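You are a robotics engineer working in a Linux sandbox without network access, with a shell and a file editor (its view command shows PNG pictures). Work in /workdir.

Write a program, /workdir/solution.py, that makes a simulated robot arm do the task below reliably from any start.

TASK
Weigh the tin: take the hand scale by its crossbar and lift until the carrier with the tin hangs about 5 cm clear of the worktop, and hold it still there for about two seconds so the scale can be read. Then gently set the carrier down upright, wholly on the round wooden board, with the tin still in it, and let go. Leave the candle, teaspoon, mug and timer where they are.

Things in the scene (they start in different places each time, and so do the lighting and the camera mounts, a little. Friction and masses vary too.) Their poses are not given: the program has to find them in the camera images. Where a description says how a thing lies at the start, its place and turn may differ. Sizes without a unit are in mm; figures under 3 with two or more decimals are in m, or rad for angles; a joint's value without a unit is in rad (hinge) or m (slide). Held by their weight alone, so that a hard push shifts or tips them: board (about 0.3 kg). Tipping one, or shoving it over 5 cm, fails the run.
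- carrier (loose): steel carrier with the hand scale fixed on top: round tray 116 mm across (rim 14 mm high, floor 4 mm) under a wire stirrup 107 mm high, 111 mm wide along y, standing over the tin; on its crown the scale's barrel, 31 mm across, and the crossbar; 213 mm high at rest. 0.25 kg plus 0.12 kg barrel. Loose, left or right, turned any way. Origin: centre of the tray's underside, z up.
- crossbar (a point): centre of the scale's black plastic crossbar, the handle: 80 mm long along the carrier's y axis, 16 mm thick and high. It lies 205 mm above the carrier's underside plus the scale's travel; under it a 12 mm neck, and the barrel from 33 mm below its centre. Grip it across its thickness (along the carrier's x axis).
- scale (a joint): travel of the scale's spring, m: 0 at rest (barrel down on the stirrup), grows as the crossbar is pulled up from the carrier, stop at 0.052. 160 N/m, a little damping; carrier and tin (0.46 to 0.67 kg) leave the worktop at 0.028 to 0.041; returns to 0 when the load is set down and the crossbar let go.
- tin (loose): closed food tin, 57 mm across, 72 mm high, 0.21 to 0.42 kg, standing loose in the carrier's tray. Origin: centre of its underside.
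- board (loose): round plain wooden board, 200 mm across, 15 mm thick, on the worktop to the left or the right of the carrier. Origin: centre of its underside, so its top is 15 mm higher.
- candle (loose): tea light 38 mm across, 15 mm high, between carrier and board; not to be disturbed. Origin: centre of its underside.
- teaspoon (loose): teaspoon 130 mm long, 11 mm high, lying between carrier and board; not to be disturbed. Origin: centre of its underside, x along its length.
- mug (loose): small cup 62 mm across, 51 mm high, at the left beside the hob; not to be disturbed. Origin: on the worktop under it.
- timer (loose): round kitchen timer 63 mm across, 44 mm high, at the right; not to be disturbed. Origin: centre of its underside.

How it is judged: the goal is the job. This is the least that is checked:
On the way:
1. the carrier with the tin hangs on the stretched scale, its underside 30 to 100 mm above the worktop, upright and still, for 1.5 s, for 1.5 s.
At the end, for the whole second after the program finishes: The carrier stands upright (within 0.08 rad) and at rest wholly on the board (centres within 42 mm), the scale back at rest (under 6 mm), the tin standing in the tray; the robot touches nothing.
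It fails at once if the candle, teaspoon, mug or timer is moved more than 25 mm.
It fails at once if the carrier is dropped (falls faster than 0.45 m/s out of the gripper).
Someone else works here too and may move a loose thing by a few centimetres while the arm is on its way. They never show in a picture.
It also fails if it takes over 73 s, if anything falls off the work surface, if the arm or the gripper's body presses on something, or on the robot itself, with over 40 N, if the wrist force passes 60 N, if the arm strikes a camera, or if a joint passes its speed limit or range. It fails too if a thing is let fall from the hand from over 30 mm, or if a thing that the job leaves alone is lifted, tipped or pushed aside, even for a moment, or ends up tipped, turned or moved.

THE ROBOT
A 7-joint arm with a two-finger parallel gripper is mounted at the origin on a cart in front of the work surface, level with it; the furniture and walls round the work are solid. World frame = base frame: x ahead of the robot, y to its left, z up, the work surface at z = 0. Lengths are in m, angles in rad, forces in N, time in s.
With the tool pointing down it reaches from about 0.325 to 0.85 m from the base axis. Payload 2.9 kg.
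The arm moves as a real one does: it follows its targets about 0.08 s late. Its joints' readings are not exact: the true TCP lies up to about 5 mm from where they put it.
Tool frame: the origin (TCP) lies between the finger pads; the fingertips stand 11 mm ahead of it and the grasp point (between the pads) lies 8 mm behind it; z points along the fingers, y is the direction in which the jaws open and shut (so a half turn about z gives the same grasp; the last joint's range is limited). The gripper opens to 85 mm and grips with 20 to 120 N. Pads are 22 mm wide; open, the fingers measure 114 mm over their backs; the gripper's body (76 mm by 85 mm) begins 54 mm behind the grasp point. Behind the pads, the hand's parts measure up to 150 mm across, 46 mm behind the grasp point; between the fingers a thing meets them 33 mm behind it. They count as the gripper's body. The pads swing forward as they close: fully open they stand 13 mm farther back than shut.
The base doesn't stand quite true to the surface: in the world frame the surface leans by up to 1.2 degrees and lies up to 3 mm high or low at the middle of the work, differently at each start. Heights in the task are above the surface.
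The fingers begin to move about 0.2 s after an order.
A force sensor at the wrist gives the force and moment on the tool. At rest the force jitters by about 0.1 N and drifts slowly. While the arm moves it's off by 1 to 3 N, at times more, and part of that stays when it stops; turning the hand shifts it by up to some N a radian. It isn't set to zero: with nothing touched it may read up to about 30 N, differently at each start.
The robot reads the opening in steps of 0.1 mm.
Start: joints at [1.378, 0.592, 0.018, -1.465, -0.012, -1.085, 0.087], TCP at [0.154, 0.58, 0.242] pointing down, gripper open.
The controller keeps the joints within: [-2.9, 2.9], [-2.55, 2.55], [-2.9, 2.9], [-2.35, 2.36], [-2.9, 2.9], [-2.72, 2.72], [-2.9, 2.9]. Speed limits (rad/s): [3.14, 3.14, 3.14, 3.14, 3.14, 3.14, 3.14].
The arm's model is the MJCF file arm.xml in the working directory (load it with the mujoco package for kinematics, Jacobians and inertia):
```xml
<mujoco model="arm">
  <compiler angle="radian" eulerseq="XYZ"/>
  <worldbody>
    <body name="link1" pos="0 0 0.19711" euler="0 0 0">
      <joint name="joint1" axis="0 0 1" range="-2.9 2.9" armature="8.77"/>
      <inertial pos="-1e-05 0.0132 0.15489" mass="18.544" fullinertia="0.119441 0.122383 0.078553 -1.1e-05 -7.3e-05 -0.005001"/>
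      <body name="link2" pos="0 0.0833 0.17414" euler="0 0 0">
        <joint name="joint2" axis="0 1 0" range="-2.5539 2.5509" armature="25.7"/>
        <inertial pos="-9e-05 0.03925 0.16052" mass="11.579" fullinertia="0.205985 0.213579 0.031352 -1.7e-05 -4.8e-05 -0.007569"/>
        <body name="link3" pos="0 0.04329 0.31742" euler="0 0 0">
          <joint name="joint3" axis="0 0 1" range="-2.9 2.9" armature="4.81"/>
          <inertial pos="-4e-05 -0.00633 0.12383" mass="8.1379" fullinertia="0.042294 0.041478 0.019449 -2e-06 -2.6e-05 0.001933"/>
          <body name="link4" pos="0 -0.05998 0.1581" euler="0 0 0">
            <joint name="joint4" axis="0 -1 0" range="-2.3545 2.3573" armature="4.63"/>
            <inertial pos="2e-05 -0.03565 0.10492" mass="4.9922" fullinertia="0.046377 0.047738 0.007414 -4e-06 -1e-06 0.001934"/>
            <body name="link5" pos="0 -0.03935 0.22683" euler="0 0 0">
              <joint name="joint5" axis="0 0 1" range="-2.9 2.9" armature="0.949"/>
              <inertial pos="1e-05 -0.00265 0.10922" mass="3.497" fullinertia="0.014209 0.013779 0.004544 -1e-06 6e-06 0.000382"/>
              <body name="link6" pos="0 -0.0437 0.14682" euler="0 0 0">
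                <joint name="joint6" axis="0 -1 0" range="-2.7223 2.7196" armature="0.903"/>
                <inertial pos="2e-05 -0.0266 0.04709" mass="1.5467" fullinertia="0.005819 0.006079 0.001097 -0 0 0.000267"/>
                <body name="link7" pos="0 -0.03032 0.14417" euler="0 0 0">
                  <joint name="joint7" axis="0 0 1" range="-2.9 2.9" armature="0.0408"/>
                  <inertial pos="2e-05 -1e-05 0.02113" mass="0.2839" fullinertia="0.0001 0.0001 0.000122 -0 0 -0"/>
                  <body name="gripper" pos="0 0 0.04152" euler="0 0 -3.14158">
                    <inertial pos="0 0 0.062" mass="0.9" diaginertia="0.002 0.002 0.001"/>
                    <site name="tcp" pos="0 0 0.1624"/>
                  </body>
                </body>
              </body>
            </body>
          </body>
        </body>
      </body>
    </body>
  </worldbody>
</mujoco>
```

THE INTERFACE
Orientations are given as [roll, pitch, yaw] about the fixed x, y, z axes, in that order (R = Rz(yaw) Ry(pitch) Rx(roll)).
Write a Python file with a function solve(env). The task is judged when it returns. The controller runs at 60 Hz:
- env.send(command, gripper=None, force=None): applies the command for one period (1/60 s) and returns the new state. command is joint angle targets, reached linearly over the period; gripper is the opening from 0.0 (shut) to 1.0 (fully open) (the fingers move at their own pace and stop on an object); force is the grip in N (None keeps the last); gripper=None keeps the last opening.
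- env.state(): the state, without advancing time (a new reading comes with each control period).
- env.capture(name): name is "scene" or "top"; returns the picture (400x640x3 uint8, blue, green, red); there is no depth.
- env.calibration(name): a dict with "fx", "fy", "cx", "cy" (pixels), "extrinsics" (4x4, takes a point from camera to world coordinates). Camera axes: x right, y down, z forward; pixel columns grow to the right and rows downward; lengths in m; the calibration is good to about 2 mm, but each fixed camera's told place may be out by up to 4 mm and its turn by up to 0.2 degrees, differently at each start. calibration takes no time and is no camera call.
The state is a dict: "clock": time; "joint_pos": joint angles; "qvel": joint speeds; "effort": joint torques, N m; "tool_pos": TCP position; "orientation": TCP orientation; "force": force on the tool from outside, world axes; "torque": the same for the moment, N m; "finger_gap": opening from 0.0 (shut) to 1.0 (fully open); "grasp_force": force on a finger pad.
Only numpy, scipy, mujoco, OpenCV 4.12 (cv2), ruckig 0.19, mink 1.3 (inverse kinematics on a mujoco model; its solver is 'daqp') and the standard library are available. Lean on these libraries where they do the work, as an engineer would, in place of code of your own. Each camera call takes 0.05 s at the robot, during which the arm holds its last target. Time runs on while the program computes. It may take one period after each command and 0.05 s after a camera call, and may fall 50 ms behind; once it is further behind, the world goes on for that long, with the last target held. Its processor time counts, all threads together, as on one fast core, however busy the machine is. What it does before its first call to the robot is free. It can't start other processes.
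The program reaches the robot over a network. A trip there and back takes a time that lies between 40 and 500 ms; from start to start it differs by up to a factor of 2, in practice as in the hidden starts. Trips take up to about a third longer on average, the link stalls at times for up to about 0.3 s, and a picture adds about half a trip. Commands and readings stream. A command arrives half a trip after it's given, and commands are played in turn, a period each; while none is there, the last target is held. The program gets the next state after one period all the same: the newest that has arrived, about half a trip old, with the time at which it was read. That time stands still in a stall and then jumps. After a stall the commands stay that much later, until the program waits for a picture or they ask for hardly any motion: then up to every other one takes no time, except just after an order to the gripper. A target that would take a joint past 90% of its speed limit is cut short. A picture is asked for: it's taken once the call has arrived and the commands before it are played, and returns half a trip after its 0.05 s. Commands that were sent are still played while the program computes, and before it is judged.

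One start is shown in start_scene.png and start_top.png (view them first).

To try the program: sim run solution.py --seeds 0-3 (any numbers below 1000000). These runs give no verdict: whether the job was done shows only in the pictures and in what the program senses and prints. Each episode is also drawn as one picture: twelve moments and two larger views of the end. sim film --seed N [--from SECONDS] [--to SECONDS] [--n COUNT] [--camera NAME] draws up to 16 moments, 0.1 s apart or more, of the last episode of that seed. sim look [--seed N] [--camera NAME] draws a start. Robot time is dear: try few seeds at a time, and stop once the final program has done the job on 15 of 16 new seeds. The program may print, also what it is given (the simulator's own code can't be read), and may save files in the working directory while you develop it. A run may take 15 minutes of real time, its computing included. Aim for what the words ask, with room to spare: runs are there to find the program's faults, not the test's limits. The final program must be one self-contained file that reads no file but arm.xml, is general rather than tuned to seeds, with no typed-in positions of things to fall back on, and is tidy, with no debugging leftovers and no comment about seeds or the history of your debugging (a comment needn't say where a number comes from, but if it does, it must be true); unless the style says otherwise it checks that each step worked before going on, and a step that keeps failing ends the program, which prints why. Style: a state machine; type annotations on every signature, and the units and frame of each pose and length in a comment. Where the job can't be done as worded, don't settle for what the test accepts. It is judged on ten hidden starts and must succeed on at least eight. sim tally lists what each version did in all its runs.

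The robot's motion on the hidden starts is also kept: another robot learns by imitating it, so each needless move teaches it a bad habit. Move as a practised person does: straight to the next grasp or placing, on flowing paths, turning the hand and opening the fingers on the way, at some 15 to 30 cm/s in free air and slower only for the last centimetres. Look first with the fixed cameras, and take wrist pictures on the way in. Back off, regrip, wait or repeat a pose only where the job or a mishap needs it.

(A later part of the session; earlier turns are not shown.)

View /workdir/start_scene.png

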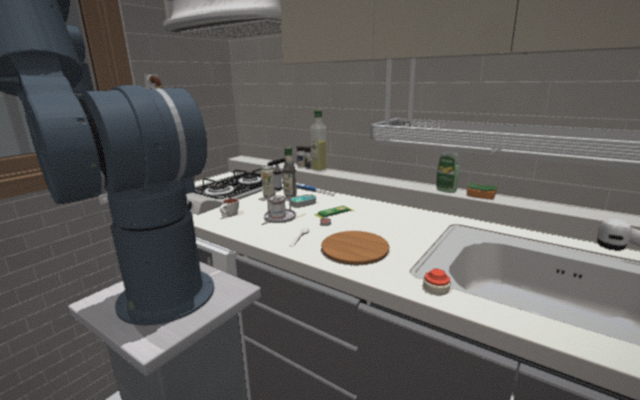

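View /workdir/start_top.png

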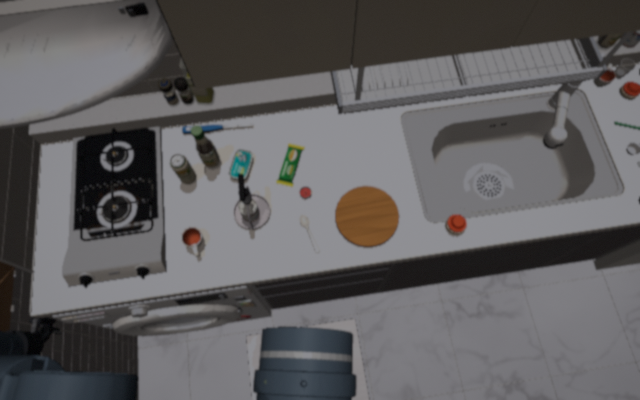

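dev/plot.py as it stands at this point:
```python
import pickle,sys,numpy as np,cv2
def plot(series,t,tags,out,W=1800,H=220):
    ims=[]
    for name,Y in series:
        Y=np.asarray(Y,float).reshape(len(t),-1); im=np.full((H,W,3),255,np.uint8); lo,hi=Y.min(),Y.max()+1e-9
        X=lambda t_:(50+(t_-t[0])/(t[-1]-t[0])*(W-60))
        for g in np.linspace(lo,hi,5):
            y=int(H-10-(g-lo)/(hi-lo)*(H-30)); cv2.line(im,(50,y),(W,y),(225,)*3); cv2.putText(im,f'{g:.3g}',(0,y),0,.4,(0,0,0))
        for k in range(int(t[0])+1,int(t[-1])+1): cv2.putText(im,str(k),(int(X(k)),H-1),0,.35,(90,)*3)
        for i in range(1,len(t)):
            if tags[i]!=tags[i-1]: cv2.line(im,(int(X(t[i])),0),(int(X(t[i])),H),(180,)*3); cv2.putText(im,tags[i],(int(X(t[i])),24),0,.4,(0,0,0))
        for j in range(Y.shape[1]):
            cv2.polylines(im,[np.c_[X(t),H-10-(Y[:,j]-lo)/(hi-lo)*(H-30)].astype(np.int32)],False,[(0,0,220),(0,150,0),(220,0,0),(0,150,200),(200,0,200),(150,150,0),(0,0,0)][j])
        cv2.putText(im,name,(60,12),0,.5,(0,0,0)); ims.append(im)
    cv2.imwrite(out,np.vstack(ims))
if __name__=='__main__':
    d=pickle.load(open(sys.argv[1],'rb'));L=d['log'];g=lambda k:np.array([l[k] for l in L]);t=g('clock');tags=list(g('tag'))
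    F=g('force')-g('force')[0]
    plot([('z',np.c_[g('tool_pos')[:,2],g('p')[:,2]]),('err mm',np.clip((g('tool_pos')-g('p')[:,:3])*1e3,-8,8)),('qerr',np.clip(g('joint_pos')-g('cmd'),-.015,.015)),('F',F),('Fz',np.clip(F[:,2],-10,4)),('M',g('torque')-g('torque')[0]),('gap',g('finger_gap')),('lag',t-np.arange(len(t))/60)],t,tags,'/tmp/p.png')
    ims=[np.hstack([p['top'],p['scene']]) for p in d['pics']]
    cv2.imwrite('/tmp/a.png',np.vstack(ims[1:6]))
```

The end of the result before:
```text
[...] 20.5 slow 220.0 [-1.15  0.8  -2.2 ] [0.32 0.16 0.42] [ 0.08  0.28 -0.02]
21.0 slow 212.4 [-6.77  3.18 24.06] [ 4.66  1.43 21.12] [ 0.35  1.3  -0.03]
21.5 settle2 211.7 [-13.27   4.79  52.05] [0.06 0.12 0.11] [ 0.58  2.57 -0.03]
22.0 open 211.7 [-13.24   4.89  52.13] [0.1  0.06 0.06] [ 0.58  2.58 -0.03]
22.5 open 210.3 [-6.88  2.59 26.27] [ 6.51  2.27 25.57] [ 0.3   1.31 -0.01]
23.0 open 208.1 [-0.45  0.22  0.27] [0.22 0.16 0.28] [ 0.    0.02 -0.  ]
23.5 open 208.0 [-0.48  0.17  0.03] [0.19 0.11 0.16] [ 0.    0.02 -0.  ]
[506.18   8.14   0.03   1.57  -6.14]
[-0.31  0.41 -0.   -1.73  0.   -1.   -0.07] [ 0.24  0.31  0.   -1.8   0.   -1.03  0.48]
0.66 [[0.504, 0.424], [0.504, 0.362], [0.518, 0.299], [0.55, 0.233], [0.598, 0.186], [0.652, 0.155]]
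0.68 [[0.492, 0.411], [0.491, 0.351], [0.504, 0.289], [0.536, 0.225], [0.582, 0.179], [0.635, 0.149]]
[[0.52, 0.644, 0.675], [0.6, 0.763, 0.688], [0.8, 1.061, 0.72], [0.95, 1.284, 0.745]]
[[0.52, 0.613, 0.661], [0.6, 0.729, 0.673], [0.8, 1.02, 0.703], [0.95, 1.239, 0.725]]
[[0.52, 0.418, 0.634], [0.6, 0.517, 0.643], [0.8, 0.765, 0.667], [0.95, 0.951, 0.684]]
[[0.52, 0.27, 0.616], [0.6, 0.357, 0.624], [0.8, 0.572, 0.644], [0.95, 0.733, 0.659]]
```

```bash
cd /workdir; cat > solution.py <<'E'
"""Weigh the tin on the hand scale, then stand the carrier on the wooden board.

Lengths are in m, angles in rad, forces in N and times in s. Positions are in the world
(base) frame unless a comment names another frame.

A hand pose is the vector [x, y, z, heading, tilt, swivel]:
    x, y, z  where the crossbar's centre lies when it is gripped (m, world)
    heading  direction of the crossbar, the tool's x axis, about world z (rad)
    tilt     lean of the hand about the jaws' axis, which keeps the pads flat on the bar (rad)
    swivel   angle of joint 3, which swings the elbow and the wrist housing (rad)
"""
from __future__ import annotations

import itertools
from collections import Counter, deque
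from dataclasses import dataclass
from enum import Enum, auto
from typing import Any, Callable, Iterator, Sequence

import cv2
import mink
import mujoco
import numpy as np
import ruckig
from scipy.interpolate import BPoly
from scipy.spatial.transform import Rotation

Array = np.ndarray
PERIOD = 1 / 60  # s
X, Y, Z, HEADING, TILT, SWIVEL = range(6)
UP = np.array([0.0, 0.0, 1.0])

# The carrier (m, carrier frame: origin under the tray's centre, z up) and its scale.
BAR_HEIGHT = 0.205
BAR_HALF_SIZE = np.array([0.040, 0.008, 0.008])  # along the bar, across it, up
BARREL_RADIUS, BARREL_BOTTOM, BARREL_TOP = 0.0155, 0.107, 0.172
TRAY_RADIUS, TRAY_HEIGHT = 0.058, 0.014
TIN_RADIUS, TIN_TOP = 0.0285, 0.076
SPRING_RATE = 160.0  # N/m
BARREL_WEIGHT = 0.12 * 9.81  # N
TRAVEL_RANGE = (0.028, 0.041)  # m, spring travel with the carrier hanging
BOARD_RADIUS, BOARD_HEIGHT = 0.100, 0.015  # m

# The kitchen (m, world): the free worktop that is searched, and the furniture above it.
WORKTOP_LOW, WORKTOP_HIGH = np.array([0.33, -0.45]), np.array([0.66, 0.33])
FURNITURE = {  # lower and upper corner
    "wall cabinet": ((0.620, -1.200, 0.525), (0.950, 0.125, 1.300)),
    "hood": ((0.500, 0.125, 0.655), (0.950, 0.750, 1.000)),
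}

# The arm's bulk as cylinders: body, the two ends of the axis (m, body frame), radius (m).
ARM_CYLINDERS = {
    "base": ("link1", (0, 0, -0.200), (0, 0, 0.150), 0.100),
    "shoulder": ("link2", (0, -0.200, 0), (0, 0.130, 0), 0.105),
    "upper arm": ("link3", (0, 0, -0.250), (0, 0, 0.100), 0.095),
    "elbow": ("link4", (0, -0.090, 0), (0, 0.170, 0), 0.080),
    "forearm root": ("link5", (0, 0, -0.190), (0, 0, -0.040), 0.066),
    "forearm": ("link5", (0, 0, -0.040), (0, 0, 0.110), 0.054),
    "wrist": ("link6", (0, -0.056, 0), (0, 0.108, 0), 0.047),
    "flange": ("link7", (0, 0, -0.110), (0, 0, 0.040), 0.033),
    "palm": ("gripper", (0, 0, 0), (0, 0, 0.100), 0.043),
    "knuckles": ("gripper", (0, -0.075, 0.095), (0, 0.075, 0.095), 0.027),
    "left finger": ("gripper", (0, 0.050, 0.110), (0, 0.050, 0.162), 0.014),
    "right finger": ("gripper", (0, -0.050, 0.110), (0, -0.050, 0.162), 0.014),
}
NEAR_FURNITURE = ("forearm root", "forearm", "wrist", "flange")
ROOM_WANTED, ROOM_NEEDED = 0.025, 0.004  # m between the arm and the furniture

# The grip.
GRIP_DEPTH = 0.005  # m, the crossbar's centre lies this far behind the TCP
FULL_OPENING = 0.085  # m
BAR_GAP = (0.012, 0.019)  # m, openings that mean the bar is between the pads
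CLOSING_FORCE, CARRYING_FORCE = 30.0, 90.0  # N

# Heights of the crossbar (m, world z) and of the moves between them (m).
HOVER_Z = BAR_HEIGHT + 0.045
WEIGH_Z = BAR_HEIGHT + float(np.mean(TRAVEL_RANGE)) + 0.050
PLACE_Z = BAR_HEIGHT + BOARD_HEIGHT
OVER_BOARD_Z = PLACE_Z + TRAVEL_RANGE[1] + 0.017
READING_TIME = 2.0  # s
MAX_TRIES = 3


@dataclass(frozen=True)
class Pace:
    """Limits along a path."""

    speed: float  # m/s
    acceleration: float  # m/s^2
    jerk: float  # m/s^3


FREE = Pace(0.28, 0.6, 2.5)
CARRYING = Pace(0.18, 0.35, 1.0)
CLOSE_BY = Pace(0.12, 0.4, 2.5)
LIFTING = Pace(0.06, 0.15, 0.6)
LANDING = Pace(0.04, 0.12, 0.6)


class Failure(Exception):
    """The job cannot go on; the message says why."""


# ---------------------------------------------------------------------------- geometry


def cylinder(start: Sequence[float], end: Sequence[float], radius: float) -> Array:
    """Points on both rims of a cylinder (m, in the frame of its axis' ends)."""
    ends = np.array([start, end], float)
    across = np.linalg.svd(ends[1:] - ends[:1])[2][1:]
    angles = np.linspace(0, 2 * np.pi, 32, endpoint=False)
    rim = radius * np.c_[np.cos(angles), np.sin(angles)] @ across
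    return (ends[:, None] + rim).reshape(-1, 3)


def crossbar(heading: float) -> Array:
    """Corners of the crossbar (m, world axes, from the carrier's origin)."""
    corners = np.array(list(itertools.product((-1, 1), repeat=3))) * BAR_HALF_SIZE
    return Rotation.from_euler("z", heading).apply(corners) + BAR_HEIGHT * UP


def grid(low: Sequence[float], high: Sequence[float], step: float) -> Array:
    """Points (m) at z = 0 that cover a rectangle, indexed by [x, y]."""
    xs, ys = (np.arange(a, b + step / 2, step) for a, b in zip(low, high))
    return np.stack(np.meshgrid(xs, ys, [0.0], indexing="ij"), -1)[:, :, 0]


def square(reach: float, step: float) -> Array:
    """A list of horizontal offsets of up to `reach` along x and y."""
    return grid((-reach, -reach), (reach, reach), step).reshape(-1, 3)


def half_turns(angle: float) -> float:
    """The angle less a whole number of half turns, within +-pi/2."""
    return (angle + np.pi / 2) % np.pi - np.pi / 2


def at_height(pose: Array, z: float) -> Array:
    """The hand pose with its height replaced (m, world)."""
    return np.r_[pose[:Z], z, pose[HEADING:]]


# Shapes (m, world axes, from the thing's origin).
TRAY = cylinder((0, 0, 0), TRAY_HEIGHT * UP, TRAY_RADIUS)
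BARREL = cylinder(BARREL_BOTTOM * UP, BARREL_TOP * UP, BARREL_RADIUS)
TIN = cylinder(0.004 * UP, TIN_TOP * UP, TIN_RADIUS)
BOARD = cylinder((0, 0, 0), BOARD_HEIGHT * UP, BOARD_RADIUS)


# ------------------------------------------------------------------------------ vision


@dataclass(frozen=True)
class Sighting:
    """Where a thing was seen."""

    origin: Array  # m, world: centre of its underside
    heading: float  # rad about world z: direction of the crossbar (0 for the board)
    quality: float  # mean contrast along its outline


class View:
    """A picture with its calibration, and the parts of it that the arm leaves free."""

    def __init__(self, image: Array, calibration: dict[str, Any], screens: list[Array]) -> None:
        extrinsics = np.asarray(calibration["extrinsics"])
        self.rotation, self.eye = extrinsics[:3, :3], extrinsics[:3, 3]  # camera to world, m
        self.focal = np.array([calibration["fx"], calibration["fy"]])  # px
        self.centre = np.array([calibration["cx"], calibration["cy"]])  # px
        colour = image.astype(np.float32) + 10
        blue, green, red = cv2.split(colour)
        # Logarithms make the contrasts independent of the lighting.
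        self.lightness = cv2.log(cv2.max(cv2.max(blue, green), red))
        self.blueness = cv2.log(blue / red)
        self.free = np.ones(image.shape[:2], np.float32)
        for solid in screens:
            cv2.fillConvexPoly(self.free, self.silhouette(solid).round().astype(np.int32), 0.0)

    def project(self, points: Array) -> Array:
        """Pixels of world points (m)."""
        local = (points - self.eye) @ self.rotation
        return (local[..., :2] / local[..., 2:] * self.focal + self.centre).astype(np.float32)

    def silhouette(self, solid: Array) -> Array:
        """Corners (px) of the outline of a convex solid (m, world)."""
        return cv2.convexHull(self.project(solid))[:, 0]

    def shifts(self, point: Array, offsets: Array) -> Array:
        """How far (px) a point's image moves for each offset (both m, world)."""
        return self.project(point + offsets) - self.project(point)

    def contrast(self, channel: Array, solid: Array, shifts: Array, covers: Sequence[Array] = (),
                 either_way: bool = False) -> Array:
        """How well the solid's outline, moved by each shift (px), fits a dark shape's edge.

        Outline that the covers overlap is left out, and outline behind the arm scores nothing.
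        Solid and covers are in m, world.
        """
        corners = self.silhouette(solid)
        sides = np.roll(corners, -1, axis=0) - corners
        lengths = np.linalg.norm(sides, axis=1)
        ends = np.cumsum(lengths)
        along = np.arange(0.75, ends[-1], 1.5)
        side = np.searchsorted(ends, along)
        tangents = sides[side] / lengths[side, None]
        points = corners[side] + tangents * (along - ends[side] + lengths[side])[:, None]
        normals = 1.1 * tangents[:, ::-1] * (1, -1)
        for cover in covers:
            hull = self.silhouette(cover)
            keep = [cv2.pointPolygonTest(hull, point, True) < -0.5 for point in points + normals]
            points, normals = points[keep], normals[keep]
        moved = points + shifts[:, None]
        step = sample(channel, moved + normals) - sample(channel, moved - normals)
        step = np.abs(step) if either_way else np.maximum(step, 0)
        # The root favours a long weak edge over a short strong one.
        evidence = np.sqrt(step + 0.05) - np.sqrt(0.05)
        return (evidence * sample(self.free, moved + normals)).mean(axis=1)


def sample(channel: Array, pixels: Array) -> Array:
    """The channel's values at a 2-D array of pixel positions."""
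    return cv2.remap(channel, pixels.astype(np.float32), None, cv2.INTER_LINEAR,
                     borderMode=cv2.BORDER_REPLICATE)


def ring_filter(plan: Array, step: float, weights: dict[float, float]) -> Array:
    """Weighted sum of a plan view's means over circles, by radius (m), about each point."""
    cells = int(max(weights) / step) + 3
    distance = np.hypot(*np.mgrid[-cells:cells + 1, -cells:cells + 1]) * step
    rings = [np.exp(-0.5 * ((distance - radius) / (0.8 * step)) ** 2) for radius in weights]
    kernel = sum(weight * ring / ring.sum() for ring, weight in zip(rings, weights.values()))
    return cv2.filter2D(plan, -1, kernel.astype(np.float32))


def peaks(scores: Array, count: int) -> list[tuple[int, ...]]:
    """Indices of the highest local maxima of a score map."""
    found = np.argwhere(scores == cv2.dilate(scores, np.ones((7, 7), np.uint8)))
    return [tuple(index) for index in found[np.argsort(-scores[tuple(found.T)])[:count]]]


def bar_fit(view: View, origin: Array, heading: float, shifts: Array) -> Array:
    """Contrast of the crossbar for each shift (px) of a carrier at origin (m, world)."""
    return view.contrast(view.lightness, crossbar(heading) + origin, shifts, [BARREL + origin])


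def body_fit(view: View, origin: Array, tray_shifts: Array, barrel_shifts: Array) -> Array:
    """Contrast of tray and barrel, which look the same at any heading, for each shift (px)."""
    tray = view.contrast(view.lightness, TRAY + origin, tray_shifts,
                         [TIN + origin, BARREL + origin])
    barrel = view.contrast(view.lightness, BARREL + origin, barrel_shifts, either_way=True)
    return tray + 0.4 * barrel


def body_scores(views: Sequence[View], origin: Array, offsets: Array) -> Array:
    """Mean contrast of tray and barrel over the views, for each offset from origin (m, world)."""
    return np.mean([body_fit(view, origin, view.shifts(origin, offsets),
                             view.shifts(origin + BARREL_TOP * UP, offsets))
                    for view in views], axis=0)


def fit_carrier(views: Sequence[View], origin: Array, headings: Array, offsets: Array,
                body_weight: float) -> Sighting:
    """The best carrier pose among the headings and the offsets from origin (m, world)."""
    shifts = [view.shifts(origin + BAR_HEIGHT * UP, offsets) for view in views]
    scores = np.mean([[bar_fit(view, origin, heading, shift) for heading in headings]
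                      for view, shift in zip(views, shifts)], axis=0)
    scores += body_weight * body_scores(views, origin, offsets)
    turn, place = np.unravel_index(scores.argmax(), scores.shape)
    return Sighting(origin + offsets[place], float(headings[turn]), float(scores.max()))


def best_carrier(views: Sequence[View], guesses: Sequence[Array], body_weight: float) -> Sighting:
    """The carrier's pose near the best of the guessed origins (m, world)."""
    headings = np.radians(np.arange(0, 180, 10))
    rough = max((fit_carrier(views, guess, headings, square(0.009, 0.003), 1.0)
                 for guess in guesses), key=lambda sighting: sighting.quality)
    headings = rough.heading + np.radians(np.arange(-9, 10, 1.5))
    return fit_carrier(views, rough.origin, headings, square(0.005, 0.001), body_weight)


def find_carrier(top: View) -> Sighting:
    """Search the worktop for the tray's thin ring with something black above its centre."""
    step, border = 0.003, 24  # m, cells
    plan = grid(WORKTOP_LOW - border * step, WORKTOP_HIGH + border * step, step)
    lines = cv2.morphologyEx(top.lightness, cv2.MORPH_BLACKHAT, np.ones((5, 5), np.uint8))
    lines = sample(np.minimum(lines, 0.25), top.project(plan + TRAY_HEIGHT / 2 * UP))
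    ring = ring_filter(lines, step, {TRAY_RADIUS - 0.002: 1.0, TRAY_RADIUS + 0.007: -0.6,
                                     TRAY_RADIUS - 0.011: -0.4})
    level = cv2.blur(sample(top.lightness, top.project(plan + BAR_HEIGHT * UP)), (3, 3))
    dark = np.clip(np.median(level) - cv2.erode(level, np.ones((3, 3), np.uint8)), 0, 0.6)
    inner = np.s_[border:-border, border:-border]
    guesses = [plan[inner][index] for index in peaks((ring * dark)[inner], 4)]
    return best_carrier([top], guesses, body_weight=0.3)


def follow_carrier(views: Sequence[View], origin: Array) -> Sighting:
    """Search for the carrier within some centimetres of its last origin (m, world)."""
    offsets = grid((-0.075, -0.075), (0.075, 0.075), 0.003)
    scores = body_scores(views, origin, offsets.reshape(-1, 3)).reshape(offsets.shape[:2])
    guesses = [origin + offsets[index] for index in peaks(scores, 2)]
    return best_carrier(views, guesses, body_weight=1.0)


def follow_board(views: Sequence[View], origin: Array, reach: float) -> Sighting:
    """Search for the board's edge within `reach` of an origin (m, world)."""
    for offsets in (square(reach, 0.004), square(0.006, 0.001)):
        scores = np.mean([view.contrast(view.blueness, BOARD + origin, view.shifts(origin, offsets))
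                          for view in views], axis=0)
        origin = origin + offsets[scores.argmax()]
    return Sighting(origin, 0.0, float(scores.max()))


def find_board(top: View) -> Sighting:
    """Search the worktop for a brown disc of the board's size."""
    step = 0.004  # m
    plan = grid(WORKTOP_LOW - BOARD_RADIUS, WORKTOP_HIGH + BOARD_RADIUS, step)
    blueness = sample(top.blueness, top.project(plan + BOARD_HEIGHT / 2 * UP))
    brown = np.clip(np.median(blueness) - blueness, 0, 0.4)
    disc = ring_filter(brown, step, {BOARD_RADIUS - 0.007: 1.0, BOARD_RADIUS + 0.007: -1.0})
    return follow_board([top], plan[peaks(disc, 1)[0]], reach=0.008)


def registration(scene: View, carrier: Sighting, board: Sighting) -> tuple[Array, Array]:
    """Shifts (px) that lay the top camera's carrier and board on the scene camera's."""
    shifts = square(4.0, 0.25)[:, :2]
    fit = (bar_fit(scene, carrier.origin, carrier.heading, shifts)
           + body_fit(scene, carrier.origin, shifts, shifts))
    edge = scene.contrast(scene.blueness, BOARD + board.origin, shifts)
    return shifts[fit.argmax()], shifts[edge.argmax()]


# -------------------------------------------------------------------------- kinematics


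class Kinematics:
    """The arm's model, with its bulk and the furniture added."""

    def __init__(self) -> None:
        spec = mujoco.MjSpec.from_file("arm.xml")
        for name, (body, start, end, radius) in ARM_CYLINDERS.items():
            spec.body(body).add_geom(name=name, type=mujoco.mjtGeom.mjGEOM_CYLINDER,
                                     fromto=[*start, *end], size=[radius, 0, 0])
        for name, (low, high) in FURNITURE.items():
            spec.worldbody.add_geom(name=name, type=mujoco.mjtGeom.mjGEOM_BOX,
                                    pos=np.add(low, high) / 2, size=np.subtract(high, low) / 2)
        self.model = spec.compile()
        self.configuration = mink.Configuration(self.model)
        self.limits = [mink.ConfigurationLimit(self.model)]
        self.tool = mink.FrameTask("tcp", "site", position_cost=1.0, orientation_cost=0.3)
        self.elbow = mink.PostureTask(self.model, cost=[0, 0, 0.1, 0, 0, 0, 0])
        self.pairs = [(self.model.geom(part).id, self.model.geom(piece).id)
                      for part in NEAR_FURNITURE for piece in FURNITURE]
        self.cylinders = [(body, cylinder(*shape)) for body, *shape in ARM_CYLINDERS.values()]

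    def joints(self, pose: Array, near: Array, iterations: int) -> Array:
        """Joint angles for a hand pose, found from nearby joint angles."""
        rotation = Rotation.from_euler("ZXY", [pose[HEADING], np.pi, pose[TILT]]).as_matrix()
        tcp = pose[:3] + GRIP_DEPTH * rotation[:, 2]  # m, world
        self.tool.set_target(
            mink.SE3.from_rotation_and_translation(mink.SO3.from_matrix(rotation), tcp))
        self.elbow.set_target(np.full(7, pose[SWIVEL]))
        self.configuration.update(near)
        for _ in range(iterations):
            change = mink.solve_ik(self.configuration, [self.tool, self.elbow], 1.0, "daqp",
                                   damping=1e-4, limits=self.limits)
            self.configuration.integrate_inplace(change, 1.0)
        return self.configuration.q

    def room(self, joints: Array) -> float:
        """Least distance (m) between the arm and the furniture, up to 0.1."""
        self.configuration.update(joints)
        return min(mujoco.mj_geomDistance(self.model, self.configuration.data, *pair, 0.1, None)
                   for pair in self.pairs)

    def bulk(self, joints: Array) -> list[Array]:
        """The arm as convex solids (m, world)."""
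        self.configuration.update(joints)
        bodies = [(self.configuration.data.body(name), shape) for name, shape in self.cylinders]
        return [shape @ body.xmat.reshape(3, 3).T + body.xpos for body, shape in bodies]


class Planner:
    """Chooses the plainest hand poses that keep the wrist clear of the furniture."""

    TILTS = np.radians([0, -8, 8, -16, 16, -24, 24])
    SWIVELS = (0.0, 0.25, 0.5, 0.75, -0.25)  # rad
    TURNS = (0.0, -0.5, 0.5, -1.0, 1.0)  # rad, of the carrier on its way to the board

    def __init__(self, kinematics: Kinematics, joints: Array) -> None:
        self.kinematics = kinematics
        self.elbow_up = np.array(joints)  # rad: a sample of the arm's working posture

    def room(self, pose: Array, heights: Sequence[float]) -> float:
        """Least room (m) with the hand at each height (m, world) over the pose."""
        joints = self.elbow_up.copy()
        bearing = np.arctan2(pose[Y], pose[X])
        joints[0], joints[6] = bearing, np.clip(bearing - pose[HEADING], -2.8, 2.8)
        rooms = []
        for z, iterations in zip(heights, (5, 2)):
            joints = self.kinematics.joints(at_height(pose, z), joints, iterations)
            rooms.append(self.kinematics.room(joints) if abs(joints[6]) < 2.75 else -np.inf)
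        return min(rooms)

    def first_clear(self, poses: Sequence[Array], heights: Sequence[float]) -> tuple[Array, float]:
        """The first pose with the room wanted, or else the roomiest, and its room (m)."""
        best, most = poses[0], -np.inf
        for pose in poses:
            room = self.room(pose, heights)
            if room >= ROOM_WANTED:
                return pose, ROOM_WANTED
            if room > most + 0.001:
                best, most = pose, room
        return best, most

    def placing(self, grasp: Array, board: Sighting) -> tuple[Array, float]:
        """The hand pose that stands the gripped carrier on the board, and its room (m)."""
        choices = sorted(itertools.product(self.TURNS, self.SWIVELS),
                         key=lambda c: abs(c[0]) + abs(c[1] - grasp[SWIVEL]))
        poses = [np.r_[board.origin[:2], PLACE_Z, grasp[HEADING] + turn, grasp[TILT], swivel]
                 for turn, swivel in choices]
        return self.first_clear(poses, (WEIGH_Z, PLACE_Z))

    def grasp(self, carrier: Sighting, board: Sighting, near_heading: float) -> Array:
        """The hand pose that grips the crossbar and also suits the board."""
        heading = near_heading + half_turns(carrier.heading - near_heading)
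        best, most = None, ROOM_NEEDED
        for tilt in self.TILTS:
            poses = [np.r_[carrier.origin[:2], BAR_HEIGHT, heading, tilt, swivel]
                     for swivel in self.SWIVELS]
            pose, room = self.first_clear(poses, (WEIGH_Z, BAR_HEIGHT))
            if room > most + 0.001:
                room = min(room, self.placing(pose, board)[1])
            if room >= ROOM_WANTED:
                return pose
            if room > most + 0.001:
                best, most = pose, room
        if best is None:
            raise Failure("no grip on the crossbar keeps the wrist clear of the furniture")
        return best


# ------------------------------------------------------------------------------ motion


class Profile:
    """A jerk-limited move along one coordinate (m), whose goal may change on the way."""

    def __init__(self, start: float, goal: float, pace: Pace) -> None:
        self.generator = ruckig.Ruckig(1, PERIOD)
        self.input, self.output = ruckig.InputParameter(1), ruckig.OutputParameter(1)
        self.input.current_position = [start]
        self.input.max_acceleration, self.input.max_jerk = [pace.acceleration], [pace.jerk]
        self.aim(goal, pace.speed)

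    def aim(self, goal: float, speed: float) -> None:
        """Head for a goal (m) at no more than this speed (m/s)."""
        self.input.target_position, self.input.max_velocity = [goal], [speed]

    def __iter__(self) -> Iterator[float]:
        result = ruckig.Result.Working
        while result == ruckig.Result.Working:
            result = self.generator.update(self.input, self.output)
            self.output.pass_to_input(self.input)
            yield self.output.new_position[0]


def sweep(start: Array, goal: Array, bow: Sequence[float], pace: Pace) -> Iterator[Array]:
    """Hand poses, one a period, along an arc whose middle bows out by `bow` (m, world)."""
    middle = (start + goal) / 2 + 2 * np.r_[bow, 0, 0, 0]
    poses = BPoly(np.array([start, middle, goal])[:, None], [0, 1])(np.linspace(0, 1, 200))
    levers = np.array([1, 1, 1, 0.1, 0.3, 0.2])  # m of path that a unit of each coordinate is worth
    distances = np.r_[0, np.cumsum(np.linalg.norm(np.diff(poses, axis=0) * levers, axis=1))]
    for distance in Profile(0.0, distances[-1], pace):
        yield np.array([np.interp(distance, distances, column) for column in poses.T])


class Robot:
    """Streams hand poses to the arm and keeps its latest readings."""

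    def __init__(self, env: Any, kinematics: Kinematics) -> None:
        self.env, self.kinematics = env, kinematics
        self.state = env.state()
        self.readings: deque[dict[str, Any]] = deque([self.state], maxlen=30)
        self.pose = np.r_[self.bar_position(), self.state["orientation"][2], 0.0,
                          self.state["joint_pos"][2]]  # the hand pose last commanded
        self.joints = kinematics.joints(self.pose, self.state["joint_pos"], 3)
        self.start_error = self.state["joint_pos"] - self.joints  # rad, faded out while moving

    def bar_position(self) -> Array:
        """Where the latest reading puts the gripped crossbar's centre (m, world)."""
        fingers = Rotation.from_euler("xyz", self.state["orientation"]).apply(UP)
        return self.state["tool_pos"] - GRIP_DEPTH * fingers

    def gap(self) -> float:
        """The opening between the pads (m)."""
        return self.state["finger_gap"] * FULL_OPENING

    def forces(self, count: int) -> Array:
        """The latest readings of the force on the tool (N, world axes), a row each."""
        return np.array([reading["force"] for reading in self.readings][-count:])

    def step(self, pose: Array, opening: float | None = None, grip: float | None = None) -> None:
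        """Command a hand pose for a period, with the opening (0 to 1) and grip (N) if given."""
        self.pose = pose
        self.joints = self.kinematics.joints(pose, self.joints, 2)
        self.start_error = 0.92 * self.start_error
        self.state = self.env.send(self.joints + self.start_error, opening, grip)
        if self.state["clock"] > self.readings[-1]["clock"]:
            self.readings.append(self.state)

    def move(self, goal: Array, pace: Pace, bow: Sequence[float] = (0, 0, 0)) -> None:
        """Move to a hand pose along an arc that bows out by `bow` (m, world)."""
        for pose in sweep(self.pose, goal, bow, pace):
            self.step(pose)

    def wait(self, until: Callable[[], bool], limit: float) -> bool:
        """Hold the pose until the condition is met, for at most `limit` s; True if it was."""
        for _ in range(round(limit / PERIOD)):
            if until():
                return True
            self.step(self.pose)
        return False

    def look(self, camera: str, shift: Sequence[float] = (0, 0),
             screens: Sequence[Array] = ()) -> View:
        """A picture, its calibration moved by `shift` (px), less the arm and screens (m, world)."""
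        image, calibration = self.env.capture(camera), self.env.calibration(camera)
        calibration = dict(calibration, cx=calibration["cx"] + shift[0],
                           cy=calibration["cy"] + shift[1])
        return View(image, calibration, [*self.kinematics.bulk(self.joints), *screens])


# --------------------------------------------------------------------------------- job


class State(Enum):
    SURVEY = auto()
    REACH = auto()
    CHECK_CARRIER = auto()
    GRIP = auto()
    LIFT = auto()
    WEIGH = auto()
    CARRY = auto()
    CHECK_BOARD = auto()
    SET_DOWN = auto()
    RELEASE = auto()
    VERIFY = auto()
    DONE = auto()


class Job:
    """The state machine: each state's method does a step, checks it and names the next."""

    carrier: Sighting
    board: Sighting
    carrier_shift: Array  # px, the scene camera's disagreement with the top one at the carrier
    board_shift: Array  # px, the same at the board
    grasp: Array  # hand pose
    placing: Array  # hand pose
    empty_force: float  # N, world z: the wrist's reading with nothing in the hand
    travel: float  # m, the spring's stretch with the carrier hanging

    def __init__(self, env: Any) -> None:
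        kinematics = Kinematics()
        self.robot = Robot(env, kinematics)
        self.planner = Planner(kinematics, self.robot.joints)
        self.setbacks: Counter[str] = Counter()

    def run(self) -> None:
        """Go through the states until the job is done."""
        steps = {
            State.SURVEY: self.survey, State.REACH: self.reach,
            State.CHECK_CARRIER: self.check_carrier, State.GRIP: self.grip,
            State.LIFT: self.lift, State.WEIGH: self.weigh, State.CARRY: self.carry,
            State.CHECK_BOARD: self.check_board, State.SET_DOWN: self.set_down,
            State.RELEASE: self.release, State.VERIFY: self.verify,
        }
        state = State.SURVEY
        while state is not State.DONE:
            state = steps[state]()

    def setback(self, reason: str) -> None:
        """Note a failed step, and give up if it keeps failing."""
        self.setbacks[reason] += 1
        if self.setbacks[reason] >= MAX_TRIES:
            raise Failure(f"{reason} ({MAX_TRIES} tries)")
        print(f"Trying again: {reason}.")

    def holds_bar(self) -> bool:
        """Whether the pads press on something as thick as the crossbar."""
        return BAR_GAP[0] < self.robot.gap() < BAR_GAP[1] and self.robot.state["grasp_force"] > 10

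    def survey(self) -> State:
        """Find carrier and board with the arm out of the way."""
        top = self.robot.look("top")
        self.carrier, self.board = find_carrier(top), find_board(top)
        if self.carrier.quality < 0.35 or self.board.quality < 0.3:
            self.setback("the top camera does not show both carrier and board")
            return State.SURVEY
        scene = self.robot.look("scene")
        self.carrier_shift, self.board_shift = registration(scene, self.carrier, self.board)
        # A heading near the things' mean bearing keeps the last joint near mid-range.
        middle = (self.carrier.origin + self.board.origin) / 2
        self.grasp = self.planner.grasp(self.carrier, self.board, np.arctan2(middle[Y], middle[X]))
        return State.REACH

    def reach(self) -> State:
        """Swing round the base to just above the crossbar, turning the hand on the way."""
        hover = at_height(self.grasp, HOVER_Z)
        middle = (self.robot.pose[:2] + hover[:2]) / 2
        radius = np.linalg.norm(middle)
        outward = max(0.43 - radius, 0.0) * middle / radius
        self.robot.move(hover, FREE, bow=(*outward, 0.015))
        return State.CHECK_CARRIER

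    def check_carrier(self) -> State:
        """Look again, since the carrier may have been moved, and adapt the grasp if it was."""
        scene = self.robot.look("scene", self.carrier_shift)
        seen = follow_carrier([scene], self.carrier.origin)
        if (np.linalg.norm(seen.origin - self.carrier.origin) < 0.007
                and abs(half_turns(seen.heading - self.carrier.heading)) < 0.2):
            return State.GRIP
        seen = follow_carrier([scene, self.robot.look("top")], self.carrier.origin)
        if seen.quality < 0.3:
            self.setback("the carrier is not near where it stood")
            return State.CHECK_CARRIER
        print(f"The carrier is {1000 * np.linalg.norm(seen.origin - self.carrier.origin):.0f} mm "
              "from where it was.")
        self.carrier = seen
        self.grasp = self.planner.grasp(seen, self.board, self.grasp[HEADING])
        return State.GRIP

    def grip(self) -> State:
        """Lower the fingers astride the crossbar and close them."""
        robot = self.robot
        free_force = robot.forces(3).mean(axis=0)
        # The hand lines up with the bar before the fingers come down beside it.
        bow = np.r_[self.grasp[:2] - robot.pose[:2], robot.pose[Z] - self.grasp[Z]] / 4
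        for pose in sweep(robot.pose, self.grasp, bow, CLOSE_BY):
            robot.step(pose)
            if np.linalg.norm(robot.forces(2).mean(axis=0) - free_force) > 10:
                return self.back_off("the fingers met something on the way down")
        robot.step(self.grasp, opening=0.0, grip=CLOSING_FORCE)
        robot.wait(lambda: robot.gap() < 0.05, 2.0)
        self.empty_force = robot.forces(10)[:, Z].mean()
        if not robot.wait(self.holds_bar, 1.2):
            return self.back_off("the fingers did not close on the crossbar")
        robot.step(self.grasp, opening=0.0, grip=CARRYING_FORCE)
        return State.LIFT

    def let_go(self) -> None:
        """Open the fingers and wait until they are well clear of the bar."""
        for _ in range(MAX_TRIES):
            self.robot.step(self.robot.pose, opening=1.0)
            if self.robot.wait(lambda: self.robot.gap() > 0.04, 1.5):
                return
        raise Failure("the fingers do not open")

    def back_off(self, reason: str) -> State:
        """Let go and rise above the crossbar for another look."""
        self.let_go()
        self.robot.move(at_height(self.robot.pose, HOVER_Z), CLOSE_BY)
        self.setback(reason)
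        return State.CHECK_CARRIER

    def lift(self) -> State:
        """Stretch the spring and raise the carrier, then check that it hangs quietly."""
        robot = self.robot
        robot.move(at_height(self.grasp, WEIGH_Z), LIFTING)
        robot.wait(lambda: abs(robot.bar_position()[Z] - WEIGH_Z) < 0.002, 1.0)
        load = self.empty_force - robot.forces(22)[:, Z].mean()
        if not self.holds_bar() or load < 3.0:
            robot.move(self.grasp, LANDING)
            return self.back_off("the carrier did not come up with the crossbar")
        return State.WEIGH

    def weigh(self) -> State:
        """Hold still for the reading, once the spring has stopped bobbing."""
        robot = self.robot
        if not robot.wait(lambda: robot.forces(22)[:, Z].std() < 0.22, 3.0):
            self.setback("the carrier does not hang still")
            return State.WEIGH
        end = robot.state["clock"] + READING_TIME
        self.placing = self.planner.placing(self.grasp, self.board)[0]
        robot.wait(lambda: robot.state["clock"] >= end, 2 * READING_TIME)
        load = self.empty_force - robot.forces(30)[:, Z].mean()
        self.travel = float(np.clip((load - BARREL_WEIGHT) / SPRING_RATE, *TRAVEL_RANGE))
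        print(f"The scale carries {load - BARREL_WEIGHT:.1f} N.")
        return State.CARRY

    def carry(self) -> State:
        """Carry the load in a low arc to just above the board."""
        self.robot.move(at_height(self.placing, OVER_BOARD_Z), CARRYING, bow=(0, 0, 0.012))
        if not self.holds_bar():
            raise Failure("the crossbar slipped from the fingers")
        return State.CHECK_BOARD

    def check_board(self) -> State:
        """Look again, since the board may have been moved, and adapt the placing if it was."""
        hanging = self.robot.pose[:3] - (BAR_HEIGHT + self.travel) * UP  # m, world
        scene = self.robot.look("scene", self.board_shift, [TRAY + hanging, TIN + hanging])
        seen = follow_board([scene], self.board.origin, reach=0.08)
        if seen.quality < 0.15:
            self.setback("the board is not near where it lay")
            return State.CHECK_BOARD
        moved = np.linalg.norm(seen.origin - self.board.origin)
        if moved > 0.008:
            print(f"The board is {1000 * moved:.0f} mm from where it was.")
            self.board = seen
            self.placing = self.planner.placing(self.placing, seen)[0]
            self.robot.move(at_height(self.placing, OVER_BOARD_Z), CARRYING)
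        return State.SET_DOWN

    def set_down(self) -> State:
        """Land the tray and go on down until the spring is all but slack.

        Below that point the barrel sits on the stirrup and the force rises steeply, so the end
        is foretold from the way the spring unloads rather than felt for.
        """
        robot = self.robot
        short = 0.002  # m of travel left when the fingers let go
        descent = Profile(robot.pose[Z], PLACE_Z, LANDING)
        hanging: list[float] = []  # N, world z: readings from before the tray lands
        slack: deque[float] = deque(maxlen=15)  # m, world z: estimates of the end
        for z in descent:
            robot.step(at_height(self.placing, z))
            height, force = robot.bar_position()[Z], robot.state["force"][Z]
            if height > PLACE_Z + self.travel + 0.010 or not hanging:
                hanging.append(force)
                continue
            unloaded = (force - np.mean(hanging)) / SPRING_RATE  # m of travel given back
            if unloaded > self.travel + 0.025:
                robot.move(at_height(self.placing, height + short), LANDING)
                return State.RELEASE
            if unloaded > 0.008:
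                slack.append(height - (self.travel - unloaded))
                goal = min(float(np.median(slack)) + short, z)
                if z - goal > 0.001:
                    descent.aim(goal, LANDING.speed if z - goal > 0.010 else 0.012)
        if not slack:
            raise Failure("the board does not take the carrier's weight")
        return State.RELEASE

    def release(self) -> State:
        """Let go and lift the fingers clear."""
        self.let_go()
        self.robot.move(at_height(self.placing, HOVER_Z + BOARD_HEIGHT), CLOSE_BY)
        return State.VERIFY

    def verify(self) -> State:
        """Check in a picture that the carrier stands wholly on the board."""
        scene = self.robot.look("scene", self.board_shift)
        seen = follow_carrier([scene], self.board.origin + BOARD_HEIGHT * UP)
        board = follow_board([scene], self.board.origin, reach=0.08)
        off_centre = np.linalg.norm((seen.origin - board.origin)[:2])
        if seen.quality < 0.3 or off_centre > BOARD_RADIUS - TRAY_RADIUS:
            raise Failure("the carrier is not seen standing wholly on the board")
        print(f"Done: the carrier stands {1000 * off_centre:.0f} mm from the board's centre.")
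        return State.DONE


def solve(env: Any) -> None:
    """Do the job, or say why it could not be done."""
    cv2.setNumThreads(1)
    try:
        Job(env).run()
    except Failure as failure:
        print(f"Stopped: {failure}.")
E
cat > dev/offline.py <<'E'
import sys,pickle,time,cv2,numpy as np
sys.path[:0]=['.','dev']
import solution as S
from solution import *
np.set_printoptions(precision=3,suppress=True,linewidth=200)
cv2.setNumThreads(1)
cals=pickle.load(open('dev/topcals.pkl','rb')); K=Kinematics(); q0=np.array([1.378,0.592,0.018,-1.465,-0.012,-1.085,0.087])
ims=[];res={}
for s in range(1,61):
    im=cv2.imread(f'dev/look/{s}_top.png'); t=time.process_time(); v=View(im,cals[s],K.bulk(q0)); c=find_carrier(v); b=find_board(v); t1=time.process_time()
    P=Planner(K,q0); m=(c.origin+b.origin)/2
    g=P.grasp(c,b,np.arctan2(m[1],m[0])); t2=time.process_time(); pl,r=P.placing(g,b)
    res[s]=(c,b)
    print(s,f'{t1-t:.2f} {t2-t1:.2f} q {c.quality:.2f} {b.quality:.2f}',g,f'{P.room(g,(WEIGH_Z,BAR_HEIGHT)):.3f}',pl[[0,1,5]],f'turn {pl[3]-g[3]:.1f} {r:.3f}')
    u=v.project(c.origin+[0,0,.1]).astype(int)-[32,32]; cr=cv2.resize(im[u[1]:u[1]+64,u[0]:u[0]+64],None,fx=3,fy=3,interpolation=cv2.INTER_CUBIC)
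    for sol in (crossbar(c.heading),TRAY): cv2.polylines(cr,[((v.silhouette(sol+c.origin)-u+.5)*3-.5).round().astype(np.int32)],True,(0,255,255))
    cv2.putText(cr,str(s),(2,14),0,.5,(0,255,255));ims.append(cr)
cv2.imwrite('/tmp/a.png',np.vstack([np.hstack(ims[i:i+10]) for i in range(0,60,10)]))
pickle.dump(res,open('dev/starts.pkl','wb'))
E
python dev/offline.py
```

View /tmp/a.png

```text
1 0.22 0.06 q 0.66 0.42 [0.552 0.03  0.205 1.318 0.279 0.25 ] 0.029 [ 0.481 -0.204  0.25 ] turn 0.0 0.025
2 0.16 0.15 q 0.68 0.48 [ 0.441 -0.244  0.205 -1.344  0.14   0.   ] 0.100 [0.467 0.164 0.   ] turn 1.0 0.025
3 0.12 0.03 q 0.64 0.40 [ 0.47   0.127  0.205 -0.375  0.14   0.   ] 0.025 [ 0.497 -0.298  0.   ] turn 0.0 0.025
4 0.12 0.13 q 0.74 0.45 [ 0.466 -0.202  0.205 -0.175  0.14   0.   ] 0.100 [0.463 0.064 0.   ] turn 0.0 0.025
5 0.12 0.03 q 0.76 0.47 [0.437 0.2   0.205 0.175 0.14  0.   ] 0.060 [ 0.486 -0.277  0.   ] turn 0.0 0.025
6 0.13 0.26 q 0.52 0.40 [ 0.46  -0.297  0.205  0.471  0.279  0.   ] 0.100 [0.503 0.162 0.   ] turn 0.0 0.025
7 0.13 0.01 q 0.64 0.43 [ 0.435  0.1    0.205 -0.995  0.     0.   ] 0.026 [ 0.456 -0.282  0.   ] turn 0.0 0.025
8 0.16 0.32 q 0.60 0.47 [ 0.52  -0.219  0.205  1.169  0.279  0.25 ] 0.027 [0.496 0.238 0.25 ] turn -0.5 0.025
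9 0.12 0.05 q 0.63 0.48 [ 0.516  0.152  0.205 -0.445  0.279  0.   ] 0.026 [ 0.417 -0.307  0.   ] turn 0.0 0.025
10 0.12 0.13 q 0.55 0.37 [ 0.505 -0.223  0.205  1.222  0.14   0.25 ] 0.036 [0.472 0.064 0.25 ] turn -0.5 0.025
11 0.11 0.01 q 0.75 0.44 [ 0.411 -0.133  0.205 -0.297  0.     0.   ] 0.100 [0.442 0.054 0.   ] turn 0.0 0.025
12 0.11 0.03 q 0.76 0.43 [0.492 0.025 0.205 0.497 0.14  0.5  ] 0.031 [ 0.492 -0.286  0.5  ] turn 0.0 0.025
13 0.12 0.07 q 0.54 0.38 [0.541 0.088 0.205 1.318 0.419 0.25 ] 0.036 [ 0.472 -0.229  0.25 ] turn 0.0 0.025
14 0.13 0.03 q 0.79 0.41 [ 0.446  0.15   0.205 -0.096  0.14   0.   ] 0.051 [ 0.426 -0.273  0.   ] turn 0.0 0.025
15 0.12 0.01 q 0.50 0.41 [ 0.422 -0.31   0.205  0.846  0.     0.   ] 0.086 [0.435 0.014 0.   ] turn 0.0 0.025
Traceback (most recent call last):
  File "/workdir/dev/offline.py", line 12, in <module>
    g=P.grasp(c,b,np.arctan2(m[1],m[0])); t2=time.process_time(); pl,r=P.placing(g,b)
  File "/workdir/solution.py", line 438, in grasp
    raise Failure("no grip on the crossbar keeps the wrist clear of the furniture")
solution.Failure: no grip on the crossbar keeps the wrist clear of the furniture
```

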